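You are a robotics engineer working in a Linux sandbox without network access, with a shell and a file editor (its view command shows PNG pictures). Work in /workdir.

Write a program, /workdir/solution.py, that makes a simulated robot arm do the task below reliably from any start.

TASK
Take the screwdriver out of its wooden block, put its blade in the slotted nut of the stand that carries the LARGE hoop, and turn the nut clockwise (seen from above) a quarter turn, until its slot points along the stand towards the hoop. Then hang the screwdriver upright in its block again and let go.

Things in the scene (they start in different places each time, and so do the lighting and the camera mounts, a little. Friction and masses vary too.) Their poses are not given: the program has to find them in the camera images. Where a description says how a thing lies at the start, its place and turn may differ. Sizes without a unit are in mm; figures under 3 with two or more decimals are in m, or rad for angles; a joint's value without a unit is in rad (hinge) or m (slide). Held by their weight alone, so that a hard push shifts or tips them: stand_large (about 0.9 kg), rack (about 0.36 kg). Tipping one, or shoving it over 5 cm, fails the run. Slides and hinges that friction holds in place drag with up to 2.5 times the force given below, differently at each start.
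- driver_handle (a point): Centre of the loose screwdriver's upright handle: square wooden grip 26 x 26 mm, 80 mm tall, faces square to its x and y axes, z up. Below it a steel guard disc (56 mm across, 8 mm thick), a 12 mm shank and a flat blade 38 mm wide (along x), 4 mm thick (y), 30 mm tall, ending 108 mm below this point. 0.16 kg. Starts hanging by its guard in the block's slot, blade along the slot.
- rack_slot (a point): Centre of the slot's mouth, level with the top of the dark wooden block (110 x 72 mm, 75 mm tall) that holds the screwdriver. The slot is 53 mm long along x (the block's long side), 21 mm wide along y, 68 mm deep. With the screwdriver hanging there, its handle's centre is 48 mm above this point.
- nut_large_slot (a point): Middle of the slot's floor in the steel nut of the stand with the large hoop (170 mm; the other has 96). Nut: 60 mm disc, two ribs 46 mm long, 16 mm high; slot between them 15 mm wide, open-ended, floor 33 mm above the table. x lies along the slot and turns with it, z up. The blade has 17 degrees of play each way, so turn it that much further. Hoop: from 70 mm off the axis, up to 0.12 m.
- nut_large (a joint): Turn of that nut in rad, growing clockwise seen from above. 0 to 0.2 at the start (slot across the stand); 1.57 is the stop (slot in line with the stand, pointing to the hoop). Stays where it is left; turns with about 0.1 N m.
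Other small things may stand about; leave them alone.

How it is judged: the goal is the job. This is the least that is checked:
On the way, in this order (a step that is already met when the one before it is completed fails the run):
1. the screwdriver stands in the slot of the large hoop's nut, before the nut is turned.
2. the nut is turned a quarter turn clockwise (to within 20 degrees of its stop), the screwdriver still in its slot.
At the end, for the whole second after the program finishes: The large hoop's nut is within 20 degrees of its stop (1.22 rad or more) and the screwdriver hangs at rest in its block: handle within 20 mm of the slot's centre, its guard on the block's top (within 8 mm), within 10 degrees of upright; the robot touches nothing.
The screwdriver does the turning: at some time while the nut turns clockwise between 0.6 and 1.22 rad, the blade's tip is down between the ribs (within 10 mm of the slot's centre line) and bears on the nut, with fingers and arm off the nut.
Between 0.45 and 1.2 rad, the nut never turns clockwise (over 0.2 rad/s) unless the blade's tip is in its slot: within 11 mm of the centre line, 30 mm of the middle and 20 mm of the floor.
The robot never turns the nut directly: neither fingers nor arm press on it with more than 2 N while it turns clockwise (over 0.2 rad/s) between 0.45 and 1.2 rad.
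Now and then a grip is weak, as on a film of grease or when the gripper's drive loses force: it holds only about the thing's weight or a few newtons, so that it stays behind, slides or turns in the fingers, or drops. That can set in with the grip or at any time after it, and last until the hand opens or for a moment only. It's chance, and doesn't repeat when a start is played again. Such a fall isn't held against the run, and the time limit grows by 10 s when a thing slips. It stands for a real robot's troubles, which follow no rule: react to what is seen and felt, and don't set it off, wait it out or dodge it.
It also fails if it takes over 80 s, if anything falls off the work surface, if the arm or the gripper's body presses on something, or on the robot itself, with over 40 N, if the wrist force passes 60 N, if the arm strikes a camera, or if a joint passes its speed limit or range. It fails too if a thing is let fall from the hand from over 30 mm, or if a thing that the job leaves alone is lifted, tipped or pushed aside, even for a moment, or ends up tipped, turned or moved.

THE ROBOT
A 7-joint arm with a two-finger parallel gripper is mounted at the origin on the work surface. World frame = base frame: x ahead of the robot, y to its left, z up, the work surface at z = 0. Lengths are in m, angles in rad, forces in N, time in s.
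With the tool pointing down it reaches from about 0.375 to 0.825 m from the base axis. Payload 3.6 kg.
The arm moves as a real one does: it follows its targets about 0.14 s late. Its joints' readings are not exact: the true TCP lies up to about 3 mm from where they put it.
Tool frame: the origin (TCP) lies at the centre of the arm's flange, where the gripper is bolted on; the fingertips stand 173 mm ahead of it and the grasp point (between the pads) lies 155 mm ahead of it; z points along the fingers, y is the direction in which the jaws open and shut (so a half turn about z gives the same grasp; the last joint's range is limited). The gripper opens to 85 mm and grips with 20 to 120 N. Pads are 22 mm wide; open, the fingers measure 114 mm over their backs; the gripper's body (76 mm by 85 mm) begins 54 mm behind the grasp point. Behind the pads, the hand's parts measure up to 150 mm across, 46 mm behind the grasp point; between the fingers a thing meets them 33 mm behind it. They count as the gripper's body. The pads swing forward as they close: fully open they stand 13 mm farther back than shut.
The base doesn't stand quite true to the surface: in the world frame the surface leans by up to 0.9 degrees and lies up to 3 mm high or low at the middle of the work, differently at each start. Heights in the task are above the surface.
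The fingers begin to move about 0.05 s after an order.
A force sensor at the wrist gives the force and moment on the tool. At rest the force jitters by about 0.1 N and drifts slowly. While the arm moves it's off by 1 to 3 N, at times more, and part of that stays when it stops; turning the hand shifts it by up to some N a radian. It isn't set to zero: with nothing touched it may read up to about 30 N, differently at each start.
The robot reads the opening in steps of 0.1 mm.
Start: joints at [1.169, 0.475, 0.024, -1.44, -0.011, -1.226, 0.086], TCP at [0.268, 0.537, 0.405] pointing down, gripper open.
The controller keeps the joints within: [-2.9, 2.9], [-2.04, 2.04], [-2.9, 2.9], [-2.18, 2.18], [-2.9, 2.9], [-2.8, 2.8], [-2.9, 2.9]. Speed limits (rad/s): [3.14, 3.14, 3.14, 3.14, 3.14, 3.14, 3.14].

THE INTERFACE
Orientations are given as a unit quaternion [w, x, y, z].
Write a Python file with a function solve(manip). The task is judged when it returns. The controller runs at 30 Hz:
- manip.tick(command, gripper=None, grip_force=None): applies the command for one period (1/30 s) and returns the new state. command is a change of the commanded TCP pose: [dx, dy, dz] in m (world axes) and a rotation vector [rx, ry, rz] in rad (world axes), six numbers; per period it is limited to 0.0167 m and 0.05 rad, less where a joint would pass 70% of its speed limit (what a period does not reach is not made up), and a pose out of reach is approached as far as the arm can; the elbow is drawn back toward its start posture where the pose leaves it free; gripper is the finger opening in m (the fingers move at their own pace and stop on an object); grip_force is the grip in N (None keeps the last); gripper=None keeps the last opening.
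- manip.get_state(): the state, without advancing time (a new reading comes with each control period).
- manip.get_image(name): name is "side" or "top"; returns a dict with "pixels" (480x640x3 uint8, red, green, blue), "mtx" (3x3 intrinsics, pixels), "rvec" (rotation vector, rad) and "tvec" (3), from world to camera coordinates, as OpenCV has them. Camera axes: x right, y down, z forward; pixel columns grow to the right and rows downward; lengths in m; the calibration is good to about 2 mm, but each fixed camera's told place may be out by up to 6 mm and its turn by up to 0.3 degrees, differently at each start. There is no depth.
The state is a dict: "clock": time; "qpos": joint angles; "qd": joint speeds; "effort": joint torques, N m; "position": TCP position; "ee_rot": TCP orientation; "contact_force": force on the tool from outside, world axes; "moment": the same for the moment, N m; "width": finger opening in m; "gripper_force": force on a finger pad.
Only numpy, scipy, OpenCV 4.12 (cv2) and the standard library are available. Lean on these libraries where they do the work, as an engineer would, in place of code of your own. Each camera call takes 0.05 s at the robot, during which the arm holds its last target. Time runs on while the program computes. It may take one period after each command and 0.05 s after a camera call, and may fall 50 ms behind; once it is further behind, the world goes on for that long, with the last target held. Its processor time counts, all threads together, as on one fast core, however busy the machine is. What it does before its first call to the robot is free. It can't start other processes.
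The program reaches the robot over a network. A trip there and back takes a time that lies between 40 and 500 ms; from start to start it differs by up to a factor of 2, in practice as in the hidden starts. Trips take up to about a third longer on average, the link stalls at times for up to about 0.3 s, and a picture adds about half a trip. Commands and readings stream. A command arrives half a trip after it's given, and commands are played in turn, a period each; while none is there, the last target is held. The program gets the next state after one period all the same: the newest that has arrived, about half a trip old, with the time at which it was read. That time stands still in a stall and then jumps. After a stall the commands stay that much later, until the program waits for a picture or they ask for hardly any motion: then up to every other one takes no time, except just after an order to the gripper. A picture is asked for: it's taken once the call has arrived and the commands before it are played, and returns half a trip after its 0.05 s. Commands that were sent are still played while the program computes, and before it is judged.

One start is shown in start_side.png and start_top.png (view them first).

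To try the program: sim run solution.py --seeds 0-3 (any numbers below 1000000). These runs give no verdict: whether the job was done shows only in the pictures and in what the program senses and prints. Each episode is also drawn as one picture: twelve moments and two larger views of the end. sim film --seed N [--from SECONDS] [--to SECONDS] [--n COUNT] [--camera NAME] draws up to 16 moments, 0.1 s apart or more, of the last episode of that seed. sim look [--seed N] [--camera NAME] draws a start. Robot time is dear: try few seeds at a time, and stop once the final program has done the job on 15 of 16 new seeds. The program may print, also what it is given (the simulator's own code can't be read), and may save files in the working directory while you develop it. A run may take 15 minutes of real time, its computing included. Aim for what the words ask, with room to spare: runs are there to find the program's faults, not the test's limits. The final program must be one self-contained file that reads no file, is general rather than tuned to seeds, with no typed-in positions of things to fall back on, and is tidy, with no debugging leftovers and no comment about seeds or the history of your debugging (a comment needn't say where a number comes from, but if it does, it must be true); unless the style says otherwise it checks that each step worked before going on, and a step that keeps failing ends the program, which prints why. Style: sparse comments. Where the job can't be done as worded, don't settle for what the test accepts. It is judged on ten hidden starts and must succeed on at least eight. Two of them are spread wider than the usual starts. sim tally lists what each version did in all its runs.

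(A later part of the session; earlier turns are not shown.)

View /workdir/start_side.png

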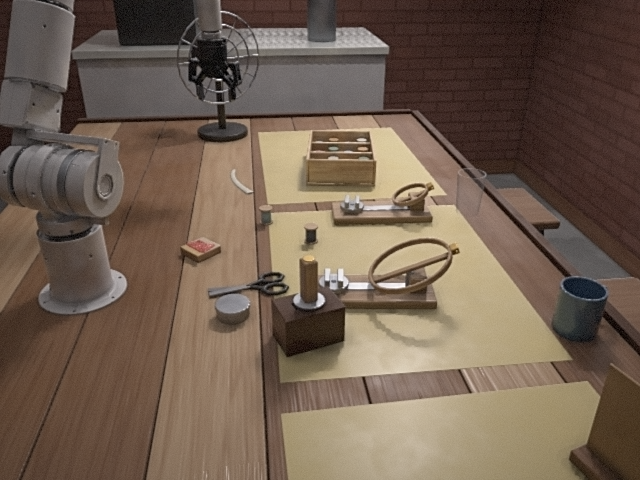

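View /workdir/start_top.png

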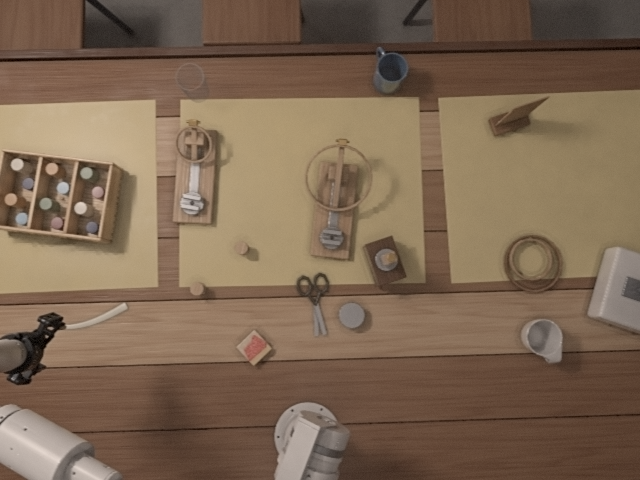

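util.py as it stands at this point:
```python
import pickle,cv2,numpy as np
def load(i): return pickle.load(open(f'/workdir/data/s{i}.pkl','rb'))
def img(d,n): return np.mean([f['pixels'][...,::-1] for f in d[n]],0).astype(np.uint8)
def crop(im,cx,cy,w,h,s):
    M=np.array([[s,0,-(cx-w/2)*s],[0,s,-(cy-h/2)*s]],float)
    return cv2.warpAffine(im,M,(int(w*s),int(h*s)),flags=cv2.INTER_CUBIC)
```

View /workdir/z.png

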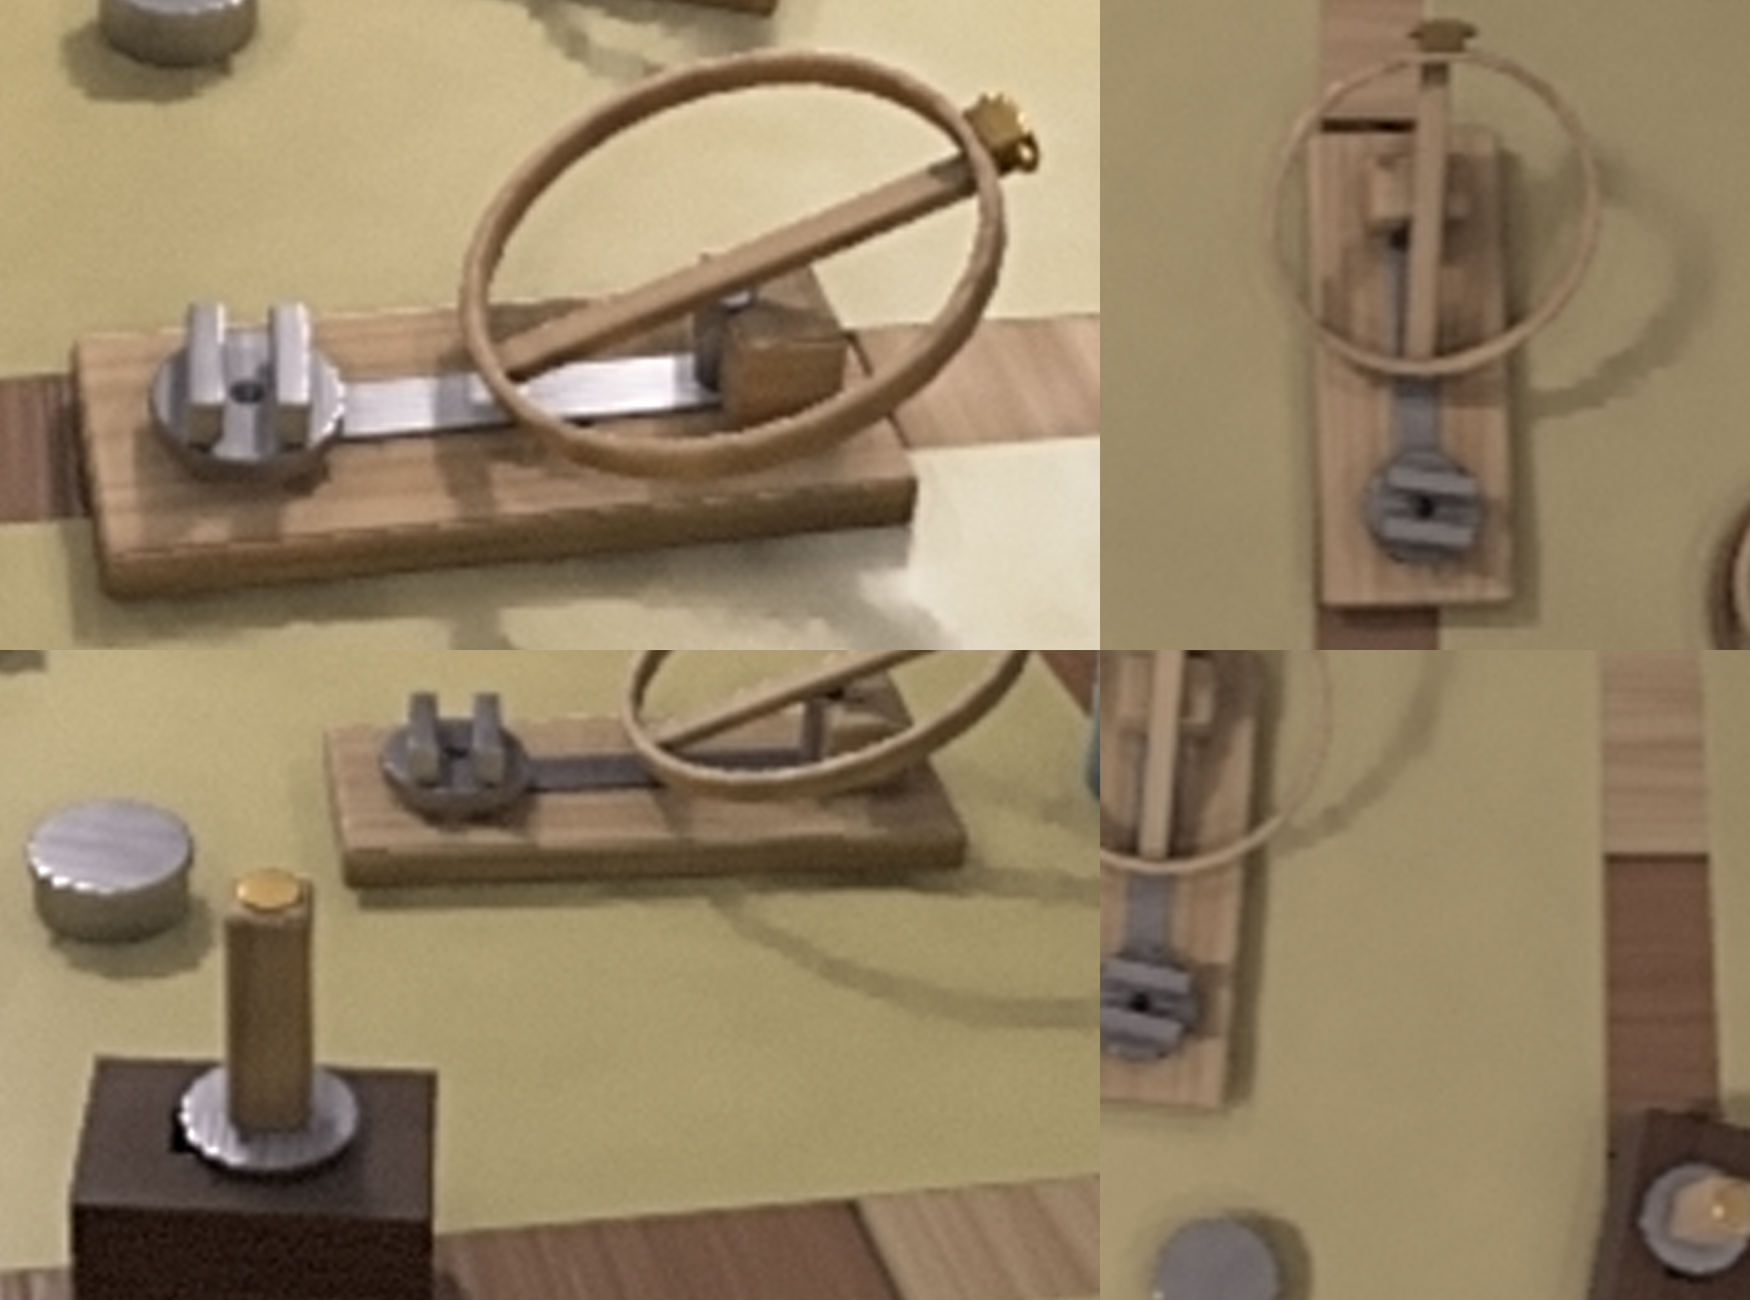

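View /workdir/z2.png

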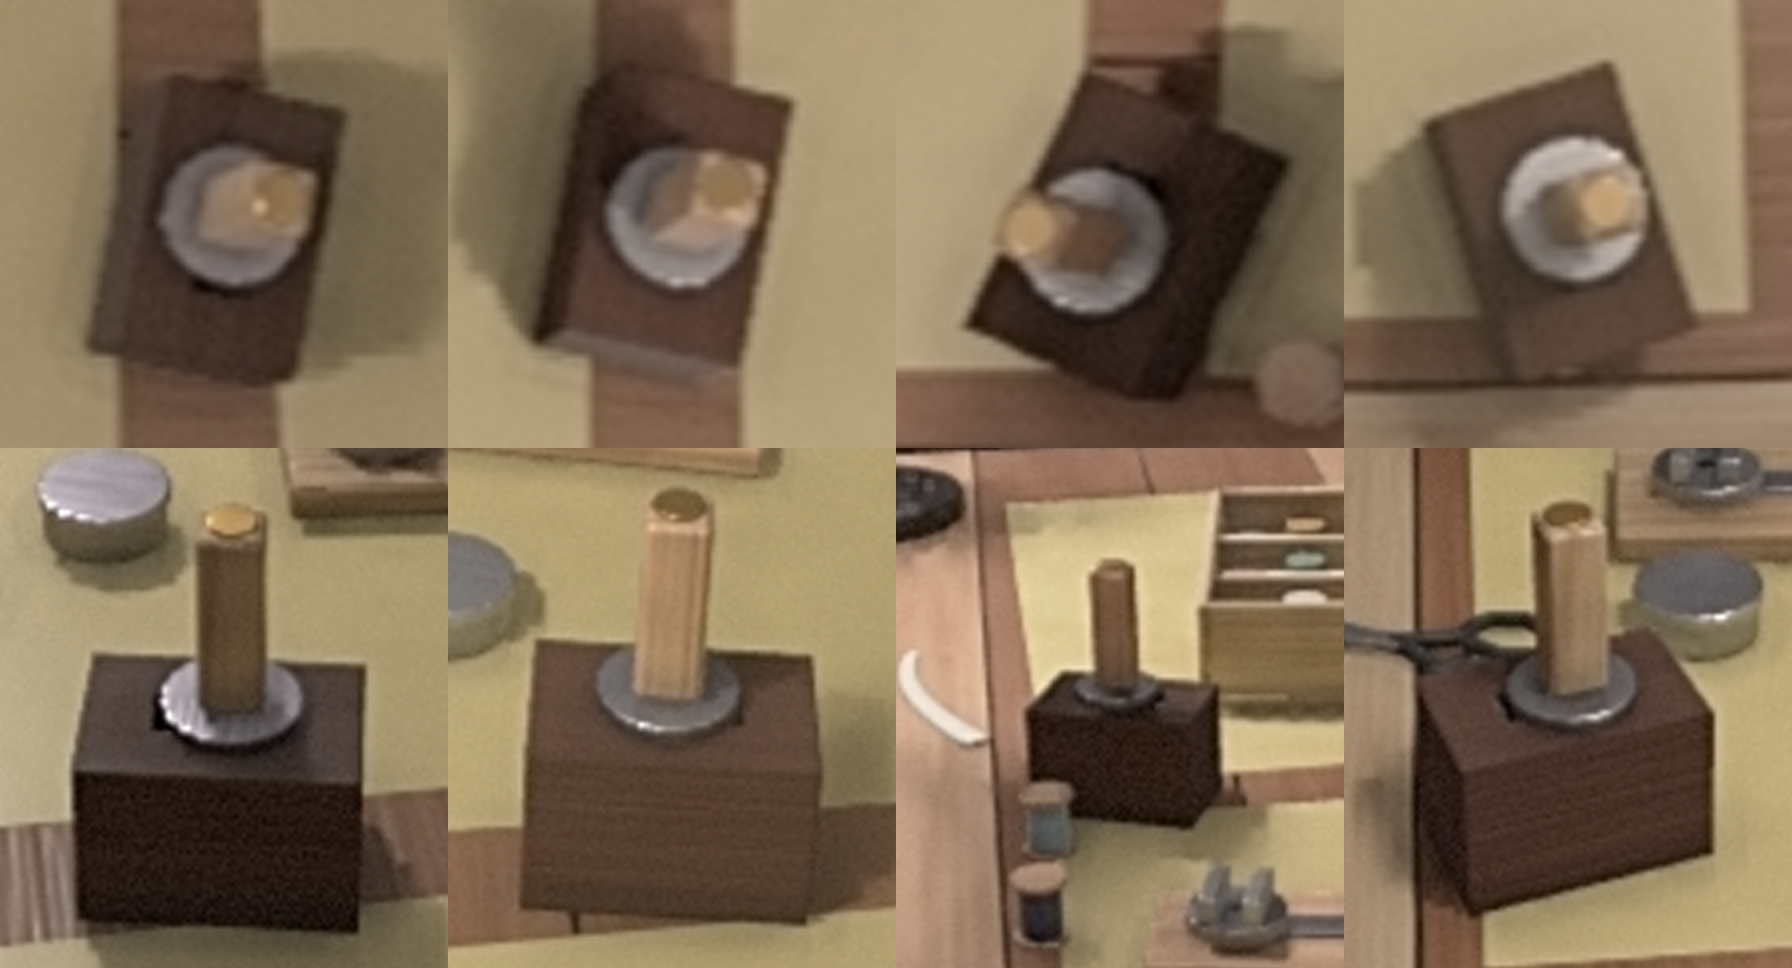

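```bash
cd /workdir; cat >> util.py <<'E'
def proj(f,P):
    return cv2.projectPoints(np.asarray(P,float).reshape(-1,3),f['rvec'],f['tvec'],f['mtx'],None)[0].reshape(-1,2)
def rect(d,n,z,x0,x1,y0,y1,s):
    X,Y=np.meshgrid(np.arange(x0,x1,s),np.arange(y1,y0,-s))
    uv=proj(d[n][0],np.stack([X,Y,0*X+z],-1)).reshape(*X.shape,2).astype(np.float32)
    im=cv2.remap(img(d,n),uv[...,0],uv[...,1],cv2.INTER_CUBIC)
    return im
E
python3 - <<'E'
from util import *
d=load(6)
for n in ('top','side'):
    f=d[n][0];R=cv2.Rodrigues(f['rvec'])[0];print(-R.T@f['tvec'],R[2])
a=np.hstack([rect(d,n,0.018,.4,.8,-.1,.15,.0005) for n in ('top','side')])
b=np.hstack([rect(d,n,0.01,-.2,.2,-.125,.125,.0005) for n in ('top','side')])
c=np.hstack([crop(img(d,'top'),300,440,100,80,8),crop(img(d,'side'),75,270,100,80,8)])
cv2.imwrite('z.png',np.vstack([a[:,:1600],b[:,:1600],c]))
E
```

View /workdir/z.png

```text
[ 0.37280733 -0.03633562  1.44768871] [ 0.10949409 -0.00699305 -0.99396285]
[ 0.36844502 -1.03239272  0.62190697] [ 0.12118919  0.8856456  -0.44826894]
```

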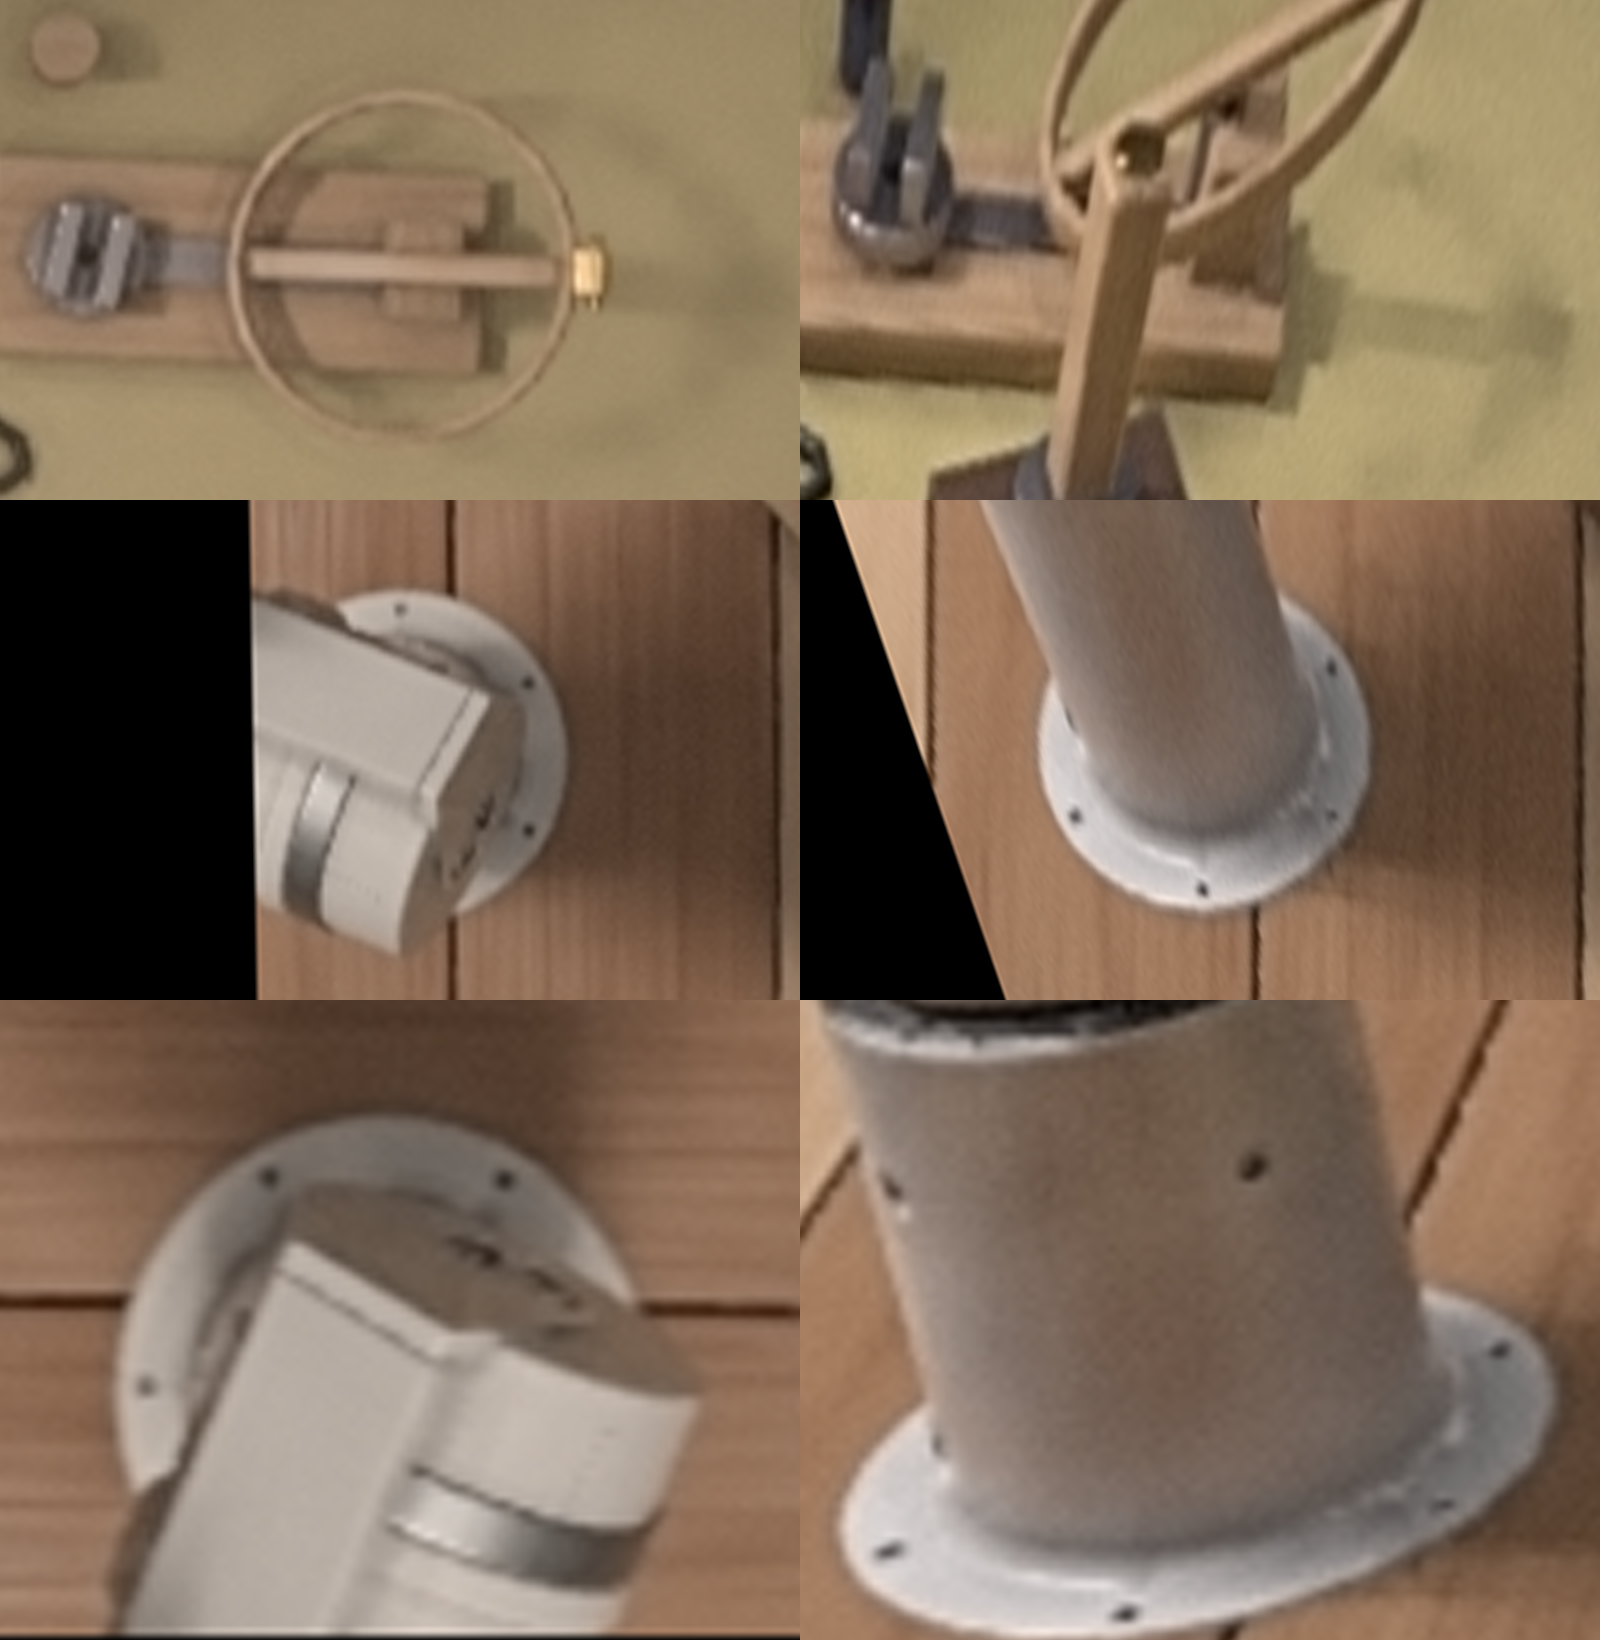

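```bash
cd /workdir; cat > vis.py <<'E'
import cv2
import numpy as np
from scipy.optimize import least_squares, minimize
from scipy.spatial.transform import Rotation as Rot

D=dict(b0=-.047,b1=.198,bw=.047,bz=.018,sw=.012,rib=.011,dz=.023,hx=.147,hz=.078,ht=.44,hr=.085,sx=.15,sz=.06,st=.44,sr=.048,fr=.082,fz=.004)

def rz(a):
    c, s = np.cos(a), np.sin(a)
    return np.array([[c, -s, 0], [s, c, 0], [0, 0, 1.0]])

class View:
    """A picture with its camera model and its colour-edge tensor."""

    def __init__(self, *frames):
        f = frames[0]
        self.K = np.asarray(f["mtx"], float)
        self.R = cv2.Rodrigues(np.asarray(f["rvec"], float))[0]
        self.eye = -self.R.T @ np.ravel(f["tvec"])
        self.rgb = np.mean([g["pixels"] for g in frames], axis=0, dtype=np.float32) / 255
        self.lab = cv2.cvtColor(self.rgb, cv2.COLOR_RGB2Lab)
        smooth = cv2.GaussianBlur(self.lab * np.float32([1, 2, 2]), (0, 0), 0.6)
        gx = cv2.Scharr(smooth, cv2.CV_32F, 1, 0, scale=1 / 32)
        gy = cv2.Scharr(smooth, cv2.CV_32F, 0, 1, scale=1 / 32)
        total = np.ones((1, 3), np.float32)
        self.tensor = cv2.merge([cv2.transform(g, total) for g in (gx * gx, gx * gy, gy * gy)])

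    def project(self, p, error=None):
        c = (p - self.eye) @ self.R.T
        if error is not None:
            c = c + error[:3] + np.cross(error[3:], c)
        return c[..., :2] / c[..., 2:] * self.K[[0, 1], [0, 1]] + self.K[:2, 2]

    def on_plane(self, uv, z):
        ray = self.R.T @ np.linalg.solve(self.K, [uv[0], uv[1], 1.0])
        return self.eye + ray * (z - self.eye[2]) / ray[2]

    def support(self, points, tangents, shifts=((0.0, 0.0),)):
        """How well the picture's edges back each model point (0 to 1), for each pixel shift."""
        uv = self.project(points)
        t = self.project(points + 1e-3 * tangents) - uv
        tx, ty = (t / (np.linalg.norm(t, axis=1, keepdims=True) + 1e-9)).T.astype(np.float32)
        at = (uv + np.asarray(shifts)[:, None]).astype(np.float32)
        j = cv2.remap(self.tensor, at, None, cv2.INTER_CUBIC)
        across = np.sqrt(np.maximum(j[..., 0] * ty * ty - 2 * j[..., 1] * tx * ty + j[..., 2] * tx * tx, 0))
        along = np.sqrt(np.maximum(j[..., 0] + j[..., 2] - across ** 2, 0))
        return (across - along) / (across + along + 6)

class Box:
    def __init__(self, lo, hi, yaw=0.0):
        self.lo, self.hi, self.R = np.array(lo, float), np.array(hi, float), rz(yaw)

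    def contains(self, p):
        p = p @ self.R
        return ((p > self.lo + 2e-4) & (p < self.hi - 2e-4)).all(-1)

    def edges(self, eye, step):
        out = []
        for k in range(3):
            i, j = (k + 1) % 3, (k + 2) % 3
            n = int((self.hi[k] - self.lo[k]) / step)
            for a in (self.lo[i], self.hi[i]):
                for b in (self.lo[j], self.hi[j]):
                    e = np.zeros((n, 2, 3))
                    e[:, 0, k] = np.linspace(self.lo[k], self.hi[k], 2 * n + 1)[1::2]
                    e[:, 0, i], e[:, 0, j], e[:, 1, k] = a, b, 1
                    out.append(e)
        return np.concatenate(out) @ self.R.T

def circle(r, z, step):
    a = np.arange(0, 2 * np.pi, step / r)
    c, s = np.cos(a), np.sin(a)
    return np.stack([np.c_[r * c, r * s, z + 0 * a], np.c_[-s, c, 0 * a]], axis=1)

class Cylinder:
    def __init__(self, r, z0, z1):
        self.r, self.z0, self.z1 = r, z0, z1

    def contains(self, p):
        return (np.hypot(p[..., 0], p[..., 1]) < self.r - 2e-4) & (p[..., 2] > self.z0 + 2e-4) & (p[..., 2] < self.z1 - 2e-4)

    def edges(self, eye, step):
        side = np.array([-eye[1], eye[0], 0]) * self.r / np.hypot(eye[0], eye[1])
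        walls = [[s * side + [0, 0, z], [0, 0, 1]] for s in (-1, 1) for z in np.arange(self.z0 + step / 2, self.z1, step)]
        return np.concatenate([circle(self.r, self.z0, step), circle(self.r, self.z1, step), np.reshape(walls, (-1, 2, 3))])

class Hoop:
    def __init__(self, r, x, z, tilt):
        self.r, self.centre, self.R = r, np.array([x, 0, z]), Rot.from_rotvec([0, -tilt, 0]).as_matrix()

    def contains(self, p):
        p = (p - self.centre) @ self.R
        return (np.abs(np.hypot(p[..., 0], p[..., 1]) - self.r + 0.003) < 0.0028) & (np.abs(p[..., 2]) < 0.0048)

    def edges(self, eye, step):
        e = np.concatenate([circle(r, z, 2 * step) for r in (self.r, self.r - 0.006) for z in (-0.005, 0.005)]) @ self.R.T
        e[:, 0] += self.centre
        return e

def outline(view, solids, pos, R, screens=(), step=0.003):
    """Visible edge points and tangents of the solids, in their own frame."""
    eye = (view.eye - pos) @ R
    e = np.concatenate([s.edges(eye, step) for s in solids])
    ray = eye - e[:, 0]
    ray /= np.linalg.norm(ray, axis=1, keepdims=True)
    walk = e[:, 0] + np.r_[0.001, 0.0025:0.03:0.003, 0.03:0.13:0.007][:, None, None] * ray
    hidden = np.any([s.contains(walk).any(0) for s in (*solids, *screens)], axis=0)
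    return e[~hidden, 0], e[~hidden, 1]

def grid(n, step=1.0):
    k = np.arange(-n, n + 1) * step
    return np.stack(np.meshgrid(k, k), -1).reshape(-1, 2)

def climb(score, steps):
    """The offset from zero that maximises score nearby."""
    steps = np.asarray(steps, float)
    n = len(steps)
    r = minimize(lambda x: -score(x * steps), np.zeros(n), method="Nelder-Mead",
                 options=dict(initial_simplex=np.vstack([np.zeros(n), np.eye(n)]), xatol=0.05, fatol=1e-3))
    return r.x * steps, -r.fun

def fit(view, solids, anchor, yaw, turns=(0.0,), reach=3, screens=(), free_yaw=True):
    """Fit upright solids (z from the table) whose axis passes near anchor: new anchor, yaw, score."""
    base = anchor * [1, 1, 0]
    p, t = outline(view, solids, base, rz(yaw), screens)
    shifts = grid(reach)
    table = np.array([view.support(base + p @ rz(yaw + a).T, t @ rz(yaw + a).T, shifts).mean(1) for a in turns])
    i, k = np.unravel_index(table.argmax(), table.shape)
    anchor = view.on_plane(view.project(anchor) + shifts[k], anchor[2])
    base, yaw = anchor * [1, 1, 0], yaw + turns[i]
    p, t = outline(view, solids, base, rz(yaw), screens)

    def score(x):
        R = rz(yaw + (x[2] if free_yaw else 0))
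        return view.support(base + [x[0], x[1], 0] + p @ R.T, t @ R.T).mean()

    x, best = climb(score, [0.001, 0.001, 0.02][:2 + free_yaw])
    return anchor + [x[0], x[1], 0], yaw + (x[2] if free_yaw else 0), best

def BLOCK(): return [Box((-0.055, -0.036, 0), (0.055, 0.036, 0.075))]
def DRIVER(): return [Cylinder(0.028, 0.075, 0.083), Box((-0.013, -0.013, 0.083), (0.013, 0.013, 0.163))]
def BOARD(): return [Box((D['b0'],-D['bw'],0),(D['b1'],D['bw'],D['bz'])),Box((0.03,-D['sw'],D['bz']),(.07,D['sw'],D['bz']+.001))]
def DISC(): return [Cylinder(.03,D['dz'],.033)]
def RIBS(a=0): return [Box((-.023,.0075,.033),(.023,.0075+D['rib'],.049),a),Box((-.023,-.0075-D['rib'],.033),(.023,-.0075,.049),a)]
def LARGE(): return [Hoop(D['hr'],D['hx'],D['hz'],D['ht'])]
def SMALL(): return [Hoop(D['sr'],D['sx'],D['sz'],D['st'])]

def steel_discs(top):
    """Centres of grey patches of about a nut's size, in pixels."""
    r, b = cv2.GaussianBlur(top.rgb, (0, 0), 1.0)[..., ::2].transpose(2, 0, 1)
    grey = np.clip((b / (r + 0.01) - 0.72) / 0.2, 0, 1)
    heat = cv2.GaussianBlur(grey, (0, 0), 6) - cv2.GaussianBlur(grey, (0, 0), 16)
    v, u = np.nonzero((heat == cv2.dilate(heat, np.ones((21, 21)))) & (heat > 0.12))
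    order = np.argsort(-heat[v, u])
    spots = [top.on_plane((u[i], v[i]), 0.05) for i in order]
    return [(top.project(p),heat[v[i],u[i]]) for p,i in zip(spots,order) if 0.3 < np.hypot(p[0], p[1]) < 0.9 and p[0] > 0.2 and abs(p[1])<.58]

def sweep(view, solids, anchor, yaws, screens=()):
    base = anchor * [1, 1, 0]
    shifts=grid(3,1.5)
    best=(-1,)
    for k,yaw in enumerate(yaws):
        if k%6==0: p,t=outline(view,solids,base,rz(yaw+.15),screens,step=.006)
        s=view.support(base+p@rz(yaw).T,t@rz(yaw).T,shifts).mean(1)
        if s.max()>best[0]: best=(s.max(),view.on_plane(view.project(anchor)+shifts[s.argmax()],anchor[2]),yaw)
    return best
E
cat > t1.py <<'E'
from vis import *
from util import load
import time
for i in range(16):
    d=load(i);t0=time.process_time();top=View(*d['top'])
    print(i)
    for uv,h in steel_discs(top):
        r=sweep(top,BLOCK()+DRIVER(),top.on_plane(uv,.083),np.arange(-1.57,1.57,.06))
        l=sweep(top,BOARD()+DISC()+LARGE(),top.on_plane(uv,.033),np.arange(-1.57,1.57,.04))
        s=sweep(top,BOARD()+DISC()+SMALL(),top.on_plane(uv,.033),np.arange(-1.57,1.57,.04))
        print('  ',uv.round(),'%.2f'%h,*['| %.2f %s %.2f'%(q[0],q[1][:2].round(3),q[2]) for q in (r,l,s)])
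    print(time.process_time()-t0)
E
python3 t1.py
```

```text
0
   [368. 267.] 0.61 | 0.19 [ 0.431 -0.159] -0.01 | 0.17 [ 0.426 -0.159] 1.55 | 0.16 [ 0.426 -0.159] 1.55
   [408. 220.] 0.54 | 0.14 [ 0.546 -0.255] 0.17 | 0.17 [ 0.561 -0.266] 0.27 | 0.29 [ 0.557 -0.266] 0.27
   [260. 248.] 0.53 | 0.20 [0.483 0.107] -0.31 | 0.30 [0.484 0.117] -0.21 | 0.25 [0.484 0.117] -0.21
   [ 99. 224.] 0.33 | 0.14 [0.528 0.529] 1.37 | 0.12 [0.554 0.527] 1.35 | 0.13 [0.554 0.535] 1.35
   [ 97. 170.] 0.20 | 0.11 [0.682 0.526] -0.67 | 0.08 [0.677 0.554] 1.43 | 0.11 [0.677 0.554] 1.43
   [117. 308.] 0.20 | 0.16 [0.316 0.473] 1.55 | 0.08 [0.337 0.493] 1.55 | 0.12 [0.337 0.493] 1.55
   [167. 270.] 0.19 | 0.24 [0.433 0.349] -0.31 | 0.14 [0.436 0.368] -0.01 | 0.15 [0.436 0.368] -0.01
   [ 89. 205.] 0.14 | 0.12 [0.576 0.537] -0.13 | 0.10 [0.58  0.566] -0.17 | 0.17 [0.58  0.578] 1.47
1.251869309
1
   [341. 262.] 0.60 | 0.14 [ 0.443 -0.095] -0.55 | 0.10 [ 0.453 -0.101] 0.27 | 0.12 [ 0.453 -0.101] 0.35
   [438. 220.] 0.52 | 0.16 [ 0.563 -0.342] 0.17 | 0.29 [ 0.562 -0.35 ] 0.19 | 0.25 [ 0.562 -0.35 ] 0.19
   [320. 212.] 0.49 | 0.13 [ 0.57  -0.041] 1.49 | 0.16 [ 0.581 -0.042] -0.09 | 0.29 [ 0.577 -0.042] -0.09
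   [ 88. 225.] 0.31 | 0.13 [0.52  0.533] 1.37 | 0.12 [0.549 0.535] 1.35 | 0.15 [0.549 0.535] 1.35
   [145. 270.] 0.22 | 0.30 [0.435 0.391] 0.05 | 0.14 [0.422 0.382] 1.55 | 0.16 [0.422 0.382] 1.55
   [ 86. 171.] 0.19 | 0.10 [0.666 0.531] -0.55 | 0.09 [0.668 0.554] 1.43 | 0.13 [0.668 0.554] 1.43
   [109. 310.] 0.17 | 0.16 [0.33  0.465] 1.25 | 0.07 [0.328 0.479] 1.51 | 0.10 [0.328 0.483] 1.51
1.0317106839999997
2
   [324. 310.] 0.48 | 0.21 [ 0.322 -0.023] 1.55 | 0.10 [ 0.328 -0.025] 1.51 | 0.14 [ 0.332 -0.018] 1.51
   [191. 284.] 0.47 | 0.16 [0.385 0.301] -1.51 | 0.30 [0.386 0.319] -0.17 | 0.23 [0.386 0.319] -0.17
   [412. 225.] 0.37 | 0.13 [ 0.519 -0.242] 1.49 | 0.18 [ 0.532 -0.245] 0.03 | 0.31 [ 0.532 -0.245] 0.03
   [108. 222.] 0.24 | 0.16 [0.528 0.53 ] 1.31 | 0.14 [0.558 0.537] 1.35 | 0.16 [0.558 0.537] 1.39
   [105. 168.] 0.19 | 0.11 [0.669 0.521] -0.55 | 0.07 [0.677 0.558] 1.43 | 0.11 [0.677 0.566] 1.43
   [ 98. 203.] 0.14 | 0.11 [0.58  0.535] -0.13 | 0.12 [0.584 0.569] -0.17 | 0.14 [0.584 0.581] 1.51
   [130. 305.] 0.13 | 0.16 [0.333 0.459] 1.25 | 0.09 [0.336 0.475] 1.55 | 0.13 [0.336 0.478] 1.55
1.0203093880000003
3
   [350. 247.] 0.52 | 0.16 [ 0.462 -0.119] 1.31 | 0.11 [ 0.469 -0.121] -0.25 | 0.14 [ 0.469 -0.121] -0.25
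   [311. 219.] 0.44 | 0.17 [ 0.535 -0.031] -0.37 | 0.20 [ 0.537 -0.019] -0.41 | 0.30 [ 0.533 -0.019] -0.37
   [446. 247.] 0.41 | 0.17 [ 0.469 -0.359] 0.05 | 0.27 [ 0.465 -0.37 ] 0.03 | 0.24 [ 0.465 -0.37 ] 0.03
   [100. 215.] 0.30 | 0.17 [0.523 0.525] -0.13 | 0.17 [0.553 0.531] 1.39 | 0.18 [0.553 0.531] 1.39
   [ 97. 162.] 0.21 | 0.12 [0.667 0.516] -0.67 | 0.10 [0.669 0.548] 1.43 | 0.16 [0.669 0.556] 1.43
   [168. 274.] 0.18 | 0.21 [0.377 0.347] -0.01 | 0.11 [0.393 0.362] 1.55 | 0.13 [0.393 0.358] 1.55
   [121. 297.] 0.14 | 0.16 [0.34  0.456] 1.43 | 0.09 [0.339 0.47 ] -1.53 | 0.11 [0.332 0.47 ] 1.51
   [ 91. 197.] 0.13 | 0.11 [0.573 0.531] -0.13 | 0.13 [0.576 0.564] -0.17 | 0.16 [0.576 0.572] 1.51
1.1804883369999999
4
   [357. 277.] 0.59 | 0.21 [ 0.409 -0.136] 1.55 | 0.17 [ 0.421 -0.14 ] 1.55 | 0.19 [ 0.421 -0.14 ] 1.55
   [414. 228.] 0.49 | 0.15 [ 0.535 -0.284] 0.23 | 0.19 [ 0.54  -0.293] 0.03 | 0.30 [ 0.54  -0.293] -0.01
   [164. 221.] 0.45 | 0.17 [0.574 0.34 ] -0.31 | 0.26 [0.577 0.358] -0.17 | 0.20 [0.577 0.358] -0.17
   [ 96. 240.] 0.26 | 0.11 [0.524 0.526] 1.43 | 0.09 [0.532 0.538] -0.17 | 0.11 [0.532 0.538] -0.17
   [264. 177.] 0.15 | 0.36 [0.691 0.097] -0.01 | 0.11 [0.678 0.107] 0.03 | 0.13 [0.678 0.107] 0.03
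   [119. 322.] 0.13 | 0.15 [0.314 0.444] 1.49 | 0.07 [0.331 0.473] 1.55 | 0.11 [0.327 0.477] 1.51
0.8765733539999996
5
   [343. 261.] 0.54 | 0.16 [ 0.437 -0.109] 0.05 | 0.10 [ 0.443 -0.107] 0.39 | 0.13 [ 0.447 -0.107] 0.19
   [177. 221.] 0.49 | 0.20 [0.545 0.306] -0.31 | 0.21 [0.547 0.326] -0.21 | 0.31 [0.547 0.326] -0.21
   [328. 205.] 0.46 | 0.12 [ 0.571 -0.076] 1.43 | 0.24 [ 0.586 -0.069] -0.09 | 0.22 [ 0.59  -0.069] -0.09
   [ 97. 225.] 0.30 | 0.15 [0.544 0.52 ] 1.31 | 0.12 [0.554 0.525] 1.35 | 0.14 [0.554 0.533] 1.35
   [116. 308.] 0.18 | 0.19 [0.339 0.462] 1.55 | 0.08 [0.326 0.473] 1.51 | 0.12 [0.326 0.473] 1.51
   [ 94. 172.] 0.17 | 0.11 [0.672 0.524] -0.73 | 0.07 [0.675 0.548] 1.47 | 0.10 [0.672 0.56 ] 1.43
   [436. 254.] 0.17 | 0.27 [ 0.468 -0.35 ] -0.19 | 0.15 [ 0.471 -0.356] -0.05 | 0.18 [ 0.471 -0.356] -0.05
   [ 87. 206.] 0.12 | 0.12 [0.577 0.531] -0.13 | 0.09 [0.581 0.564] 1.47 | 0.15 [0.581 0.576] 1.47
1.1732759290000008
6
   [404. 291.] 0.46 | 0.19 [ 0.385 -0.253] 1.55 | 0.16 [ 0.397 -0.264] 0.27 | 0.18 [ 0.397 -0.264] 0.39
   [292. 270.] 0.29 | 0.17 [0.434 0.026] -0.01 | 0.24 [0.441 0.021] -0.05 | 0.18 [0.441 0.021] -0.05
   [ 91. 229.] 0.29 | 0.12 [0.544 0.52 ] 1.07 | 0.10 [0.551 0.533] 1.35 | 0.11 [0.551 0.533] 1.35
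   [188. 220.] 0.23 | 0.12 [0.557 0.275] -0.13 | 0.18 [0.563 0.29 ] 0.11 | 0.27 [0.56 0.29] 0.11
   [381. 246.] 0.15 | 0.31 [ 0.516 -0.207] 0.29 | 0.09 [ 0.51  -0.213] 0.31 | 0.11 [ 0.522 -0.213] 0.03
   [112. 314.] 0.12 | 0.15 [0.316 0.441] 1.55 | 0.06 [0.329 0.47 ] 1.51 | 0.09 [0.329 0.474] 1.51
0.8748014440000009
7
   [350. 246.] 0.58 | 0.15 [ 0.494 -0.099] 0.35 | 0.10 [ 0.499 -0.101] -0.45 | 0.13 [ 0.499 -0.097] 0.47
   [328. 180.] 0.50 | 0.20 [ 0.655 -0.037] 1.43 | 0.27 [ 0.667 -0.04 ] -0.09 | 0.23 [ 0.667 -0.036] -0.09
   [428. 257.] 0.45 | 0.17 [ 0.46  -0.284] 0.17 | 0.21 [ 0.472 -0.296] 0.31 | 0.31 [ 0.472 -0.296] 0.31
   [107. 223.] 0.31 | 0.12 [0.543 0.525] 1.37 | 0.14 [0.555 0.526] 1.39 | 0.16 [0.555 0.53 ] 1.39
   [338. 320.] 0.26 | 0.08 [ 0.315 -0.059] -1.57 | 0.09 [ 0.303 -0.06 ] -1.57 | 0.11 [ 0.303 -0.082] -1.57
   [106. 170.] 0.21 | 0.12 [0.676 0.53 ] -0.67 | 0.12 [0.672 0.554] 1.43 | 0.17 [0.672 0.554] 1.43
   [192. 263.] 0.18 | 0.20 [0.437 0.307] -0.19 | 0.09 [0.433 0.319] -1.57 | 0.09 [0.433 0.319] -1.57
   [125. 307.] 0.15 | 0.15 [0.331 0.455] 1.25 | 0.08 [0.335 0.486] 1.55 | 0.11 [0.335 0.471] 1.55
   [ 98. 204.] 0.12 | 0.11 [0.572 0.534] -0.13 | 0.13 [0.581 0.564] -0.13 | 0.15 [0.58  0.576] 1.51
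1.2817192850000012
8
   [375. 251.] 0.61 | 0.14 [ 0.477 -0.174] 0.23 | 0.11 [ 0.485 -0.179] -0.93 | 0.12 [ 0.481 -0.179] -1.57
   [183. 238.] 0.55 | 0.16 [0.496 0.31 ] -1.33 | 0.27 [0.5   0.322] 0.11 | 0.23 [0.5   0.322] 0.11
   [297. 251.] 0.55 | 0.18 [0.465 0.026] 1.31 | 0.17 [0.473 0.024] -0.29 | 0.30 [0.473 0.024] -0.29
   [333. 321.] 0.33 | 0.05 [ 0.293 -0.06 ] -0.01 | 0.12 [ 0.301 -0.061] -1.57 | 0.16 [ 0.298 -0.065] 1.55
   [102. 222.] 0.30 | 0.10 [0.536 0.523] 1.37 | 0.12 [0.554 0.528] 1.35 | 0.12 [0.554 0.528] 1.35
   [437. 228.] 0.23 | 0.34 [ 0.551 -0.342] -0.19 | 0.12 [ 0.557 -0.353] -0.13 | 0.15 [ 0.557 -0.353] -0.13
   [102. 169.] 0.21 | 0.12 [0.66  0.515] -0.13 | 0.09 [0.67 0.55] 1.43 | 0.13 [0.67 0.55] 1.43
   [122. 305.] 0.15 | 0.16 [0.333 0.454] 1.25 | 0.08 [0.335 0.475] 1.55 | 0.11 [0.332 0.471] 1.51
1.161667400999999
9
   [355. 272.] 0.56 | 0.18 [ 0.44  -0.112] -0.01 | 0.18 [ 0.431 -0.115] 1.55 | 0.20 [ 0.431 -0.111] 1.55
   [349. 104.] 0.53 | 0.15 [ 0.86  -0.088] -0.07 | 0.09 [ 0.89  -0.106] -1.57 | 0.11 [ 0.881 -0.098] -1.21
   [295. 228.] 0.49 | 0.16 [0.544 0.031] -1.45 | 0.27 [0.553 0.041] 0.11 | 0.25 [0.553 0.041] 0.11
   [421. 245.] 0.49 | 0.15 [ 0.51  -0.272] 0.29 | 0.19 [ 0.511 -0.288] 0.27 | 0.29 [ 0.511 -0.284] 0.27
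   [104. 228.] 0.30 | 0.14 [0.532 0.528] 1.37 | 0.11 [0.557 0.534] 1.35 | 0.13 [0.557 0.534] 1.35
   [225. 214.] 0.20 | 0.31 [0.591 0.215] -0.37 | 0.11 [0.587 0.22 ] -0.37 | 0.13 [0.587 0.22 ] -0.33
   [124. 311.] 0.18 | 0.17 [0.342 0.461] 1.55 | 0.08 [0.34  0.482] 1.55 | 0.12 [0.333 0.474] 1.51
   [102. 175.] 0.16 | 0.12 [0.686 0.527] -0.73 | 0.08 [0.673 0.553] 1.43 | 0.12 [0.673 0.553] 1.43
1.1755631589999993
10
   [373. 259.] 0.59 | 0.13 [ 0.451 -0.141] -0.19 | 0.11 [ 0.453 -0.144] -0.25 | 0.14 [ 0.453 -0.144] -0.21
   [430. 226.] 0.52 | 0.16 [ 0.528 -0.285] 0.29 | 0.20 [ 0.53  -0.294] 0.11 | 0.32 [ 0.53  -0.298] 0.15
   [340. 219.] 0.43 | 0.12 [ 0.55  -0.058] -0.49 | 0.25 [ 0.556 -0.062] -0.13 | 0.21 [ 0.56  -0.062] -0.13
   [111. 235.] 0.25 | 0.14 [0.541 0.528] 1.31 | 0.13 [0.55  0.537] 1.35 | 0.13 [0.55  0.537] 1.35
   [134. 317.] 0.14 | 0.15 [0.328 0.461] 1.25 | 0.07 [0.327 0.483] 1.51 | 0.10 [0.326 0.467] 1.51
   [107. 183.] 0.14 | 0.10 [0.667 0.528] -0.55 | 0.07 [0.67  0.553] 1.43 | 0.10 [0.67  0.557] 1.43
0.88538988
11
   [352. 242.] 0.57 | 0.13 [ 0.471 -0.104] 1.13 | 0.09 [ 0.475 -0.106] -1.37 | 0.13 [ 0.475 -0.106] 0.75
   [316. 192.] 0.46 | 0.14 [ 0.594 -0.013] 0.47 | 0.17 [ 0.603 -0.013] 0.11 | 0.33 [ 0.603 -0.013] 0.07
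   [160. 276.] 0.44 | 0.18 [0.386 0.378] 0.23 | 0.27 [0.387 0.393] -0.17 | 0.22 [0.387 0.393] -0.17
   [109. 221.] 0.30 | 0.09 [0.537 0.515] 1.37 | 0.09 [0.543 0.519] 1.35 | 0.11 [0.535 0.518] 0.03
   [107. 169.] 0.18 | 0.10 [0.671 0.52 ] -0.61 | 0.08 [0.665 0.547] 1.43 | 0.11 [0.661 0.543] 1.47
   [423. 227.] 0.18 | 0.28 [ 0.516 -0.294] -0.01 | 0.12 [ 0.514 -0.296] 0.07 | 0.14 [ 0.514 -0.296] 0.07
0.8819341319999996
12
   [370. 241.] 0.60 | 0.15 [ 0.487 -0.146] 1.49 | 0.12 [ 0.492 -0.151] -1.33 | 0.13 [ 0.492 -0.151] -0.89
   [423. 233.] 0.54 | 0.16 [ 0.516 -0.266] -0.25 | 0.20 [ 0.514 -0.287] -0.29 | 0.33 [ 0.51  -0.287] -0.29
   [264. 196.] 0.52 | 0.15 [0.585 0.125] 1.43 | 0.24 [0.602 0.123] -0.13 | 0.20 [0.602 0.123] -0.13
   [541. 347.] 0.43 | 0.13 [ 0.23  -0.551] -1.51 | 0.09 [ 0.236 -0.571] 1.55 | 0.11 [ 0.229 -0.574] 1.51
   [430. 207.] 0.32 | 0.11 [ 0.57  -0.284] -0.25 | 0.07 [ 0.574 -0.305] -0.25 | 0.10 [ 0.574 -0.305] -0.29
   [366. 320.] 0.31 | 0.06 [ 0.294 -0.147] 0.05 | 0.12 [ 0.299 -0.152] 1.55 | 0.15 [ 0.299 -0.152] -1.57
   [100. 219.] 0.27 | 0.14 [0.523 0.526] 1.49 | 0.14 [0.553 0.535] 1.39 | 0.15 [0.553 0.535] 1.39
   [170. 231.] 0.22 | 0.32 [0.514 0.36 ] -0.01 | 0.15 [0.508 0.369] -0.01 | 0.16 [0.512 0.369] -0.01
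   [ 99. 165.] 0.20 | 0.11 [0.671 0.528] -0.73 | 0.09 [0.67  0.559] 1.43 | 0.14 [0.67  0.559] 1.43
   [122. 302.] 0.17 | 0.15 [0.335 0.463] 1.25 | 0.09 [0.334 0.484] 1.55 | 0.11 [0.334 0.472] 1.55
   [ 92. 200.] 0.14 | 0.13 [0.574 0.537] -0.13 | 0.12 [0.578 0.568] -0.17 | 0.15 [0.578 0.576] 1.51
1.5882620569999997
13
   [362. 238.] 0.52 | 0.14 [ 0.499 -0.133] 0.59 | 0.09 [ 0.503 -0.132] -1.37 | 0.11 [ 0.503 -0.136] -0.85
   [258. 198.] 0.47 | 0.16 [0.609 0.124] -0.07 | 0.28 [0.608 0.137] -0.09 | 0.25 [0.608 0.137] -0.09
   [418. 250.] 0.44 | 0.14 [ 0.463 -0.268] -0.19 | 0.17 [ 0.465 -0.277] 0.07 | 0.30 [ 0.465 -0.277] 0.07
   [355. 310.] 0.27 | 0.05 [ 0.32 -0.1 ] 1.55 | 0.16 [ 0.306 -0.114] 1.55 | 0.17 [ 0.306 -0.114] 1.55
   [103. 225.] 0.26 | 0.16 [0.547 0.531] 1.43 | 0.11 [0.56  0.536] 1.35 | 0.15 [0.56  0.544] 1.43
   [166. 209.] 0.25 | 0.23 [0.593 0.368] 0.23 | 0.08 [0.599 0.371] -0.01 | 0.09 [0.6   0.375] 0.31
   [ 99. 172.] 0.17 | 0.10 [0.686 0.524] -0.67 | 0.07 [0.677 0.56 ] 1.51 | 0.12 [0.677 0.568] 1.43
   [127. 307.] 0.16 | 0.15 [0.325 0.45 ] 1.55 | 0.07 [0.33  0.471] 1.51 | 0.10 [0.334 0.483] 1.51
   [ 93. 206.] 0.13 | 0.09 [0.58  0.538] -0.13 | 0.08 [0.587 0.57 ] -0.17 | 0.12 [0.587 0.582] 1.51
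1.3067302279999975
14
   [374. 287.] 0.57 | 0.17 [ 0.4   -0.149] -1.27 | 0.12 [ 0.397 -0.158] -1.57 | 0.15 [ 0.397 -0.161] -1.57
   [426. 200.] 0.51 | 0.18 [ 0.614 -0.279] 0.17 | 0.31 [ 0.622 -0.289] 0.15 | 0.28 [ 0.622 -0.289] 0.15
   [318. 219.] 0.48 | 0.13 [ 0.575 -0.018] -0.07 | 0.17 [ 0.57 -0.01] -0.21 | 0.26 [ 0.57 -0.01] -0.17
   [104. 232.] 0.30 | 0.13 [0.539 0.528] 1.37 | 0.13 [0.548 0.533] 1.39 | 0.15 [0.548 0.533] 1.39
   [190. 206.] 0.22 | 0.29 [0.602 0.32 ] -0.31 | 0.09 [0.598 0.332] -0.33 | 0.11 [0.61  0.332] 0.03
   [102. 177.] 0.18 | 0.12 [0.67  0.535] -0.67 | 0.09 [0.668 0.563] 1.47 | 0.14 [0.668 0.563] 1.47
   [126. 314.] 0.13 | 0.16 [0.33  0.457] 1.25 | 0.07 [0.336 0.478] -1.57 | 0.10 [0.324 0.474] 1.51
1.0115085410000013
15
   [335. 250.] 0.59 | 0.15 [ 0.483 -0.071] 1.43 | 0.12 [ 0.49  -0.076] -1.37 | 0.14 [ 0.49  -0.076] -1.37
   [206. 226.] 0.46 | 0.18 [0.544 0.248] 1.37 | 0.24 [0.558 0.263] -0.21 | 0.20 [0.558 0.263] -0.17
   [292. 244.] 0.45 | 0.16 [0.504 0.032] -0.07 | 0.17 [0.509 0.035] -0.09 | 0.26 [0.505 0.036] -0.09
   [331. 323.] 0.29 | 0.09 [ 0.314 -0.053] -1.57 | 0.12 [ 0.3   -0.049] -1.57 | 0.15 [ 0.3   -0.049] -1.57
   [100. 237.] 0.24 | 0.13 [0.539 0.525] 1.37 | 0.13 [0.552 0.539] 1.39 | 0.15 [0.552 0.539] 1.39
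   [396. 272.] 0.22 | 0.34 [ 0.417 -0.236] 0.29 | 0.12 [ 0.421 -0.242] -1.37 | 0.13 [ 0.421 -0.242] -1.57
   [ 96. 184.] 0.16 | 0.10 [0.675 0.534] -0.67 | 0.08 [0.67  0.563] 1.43 | 0.14 [0.67  0.563] 1.43
   [124. 319.] 0.15 | 0.14 [0.339 0.458] 1.49 | 0.06 [0.33  0.477] 1.51 | 0.09 [0.329 0.462] 1.51
   [ 91. 219.] 0.14 | 0.11 [0.57  0.533] -0.13 | 0.12 [0.577 0.567] -0.17 | 0.13 [0.577 0.567] -0.17
1.310138576
```

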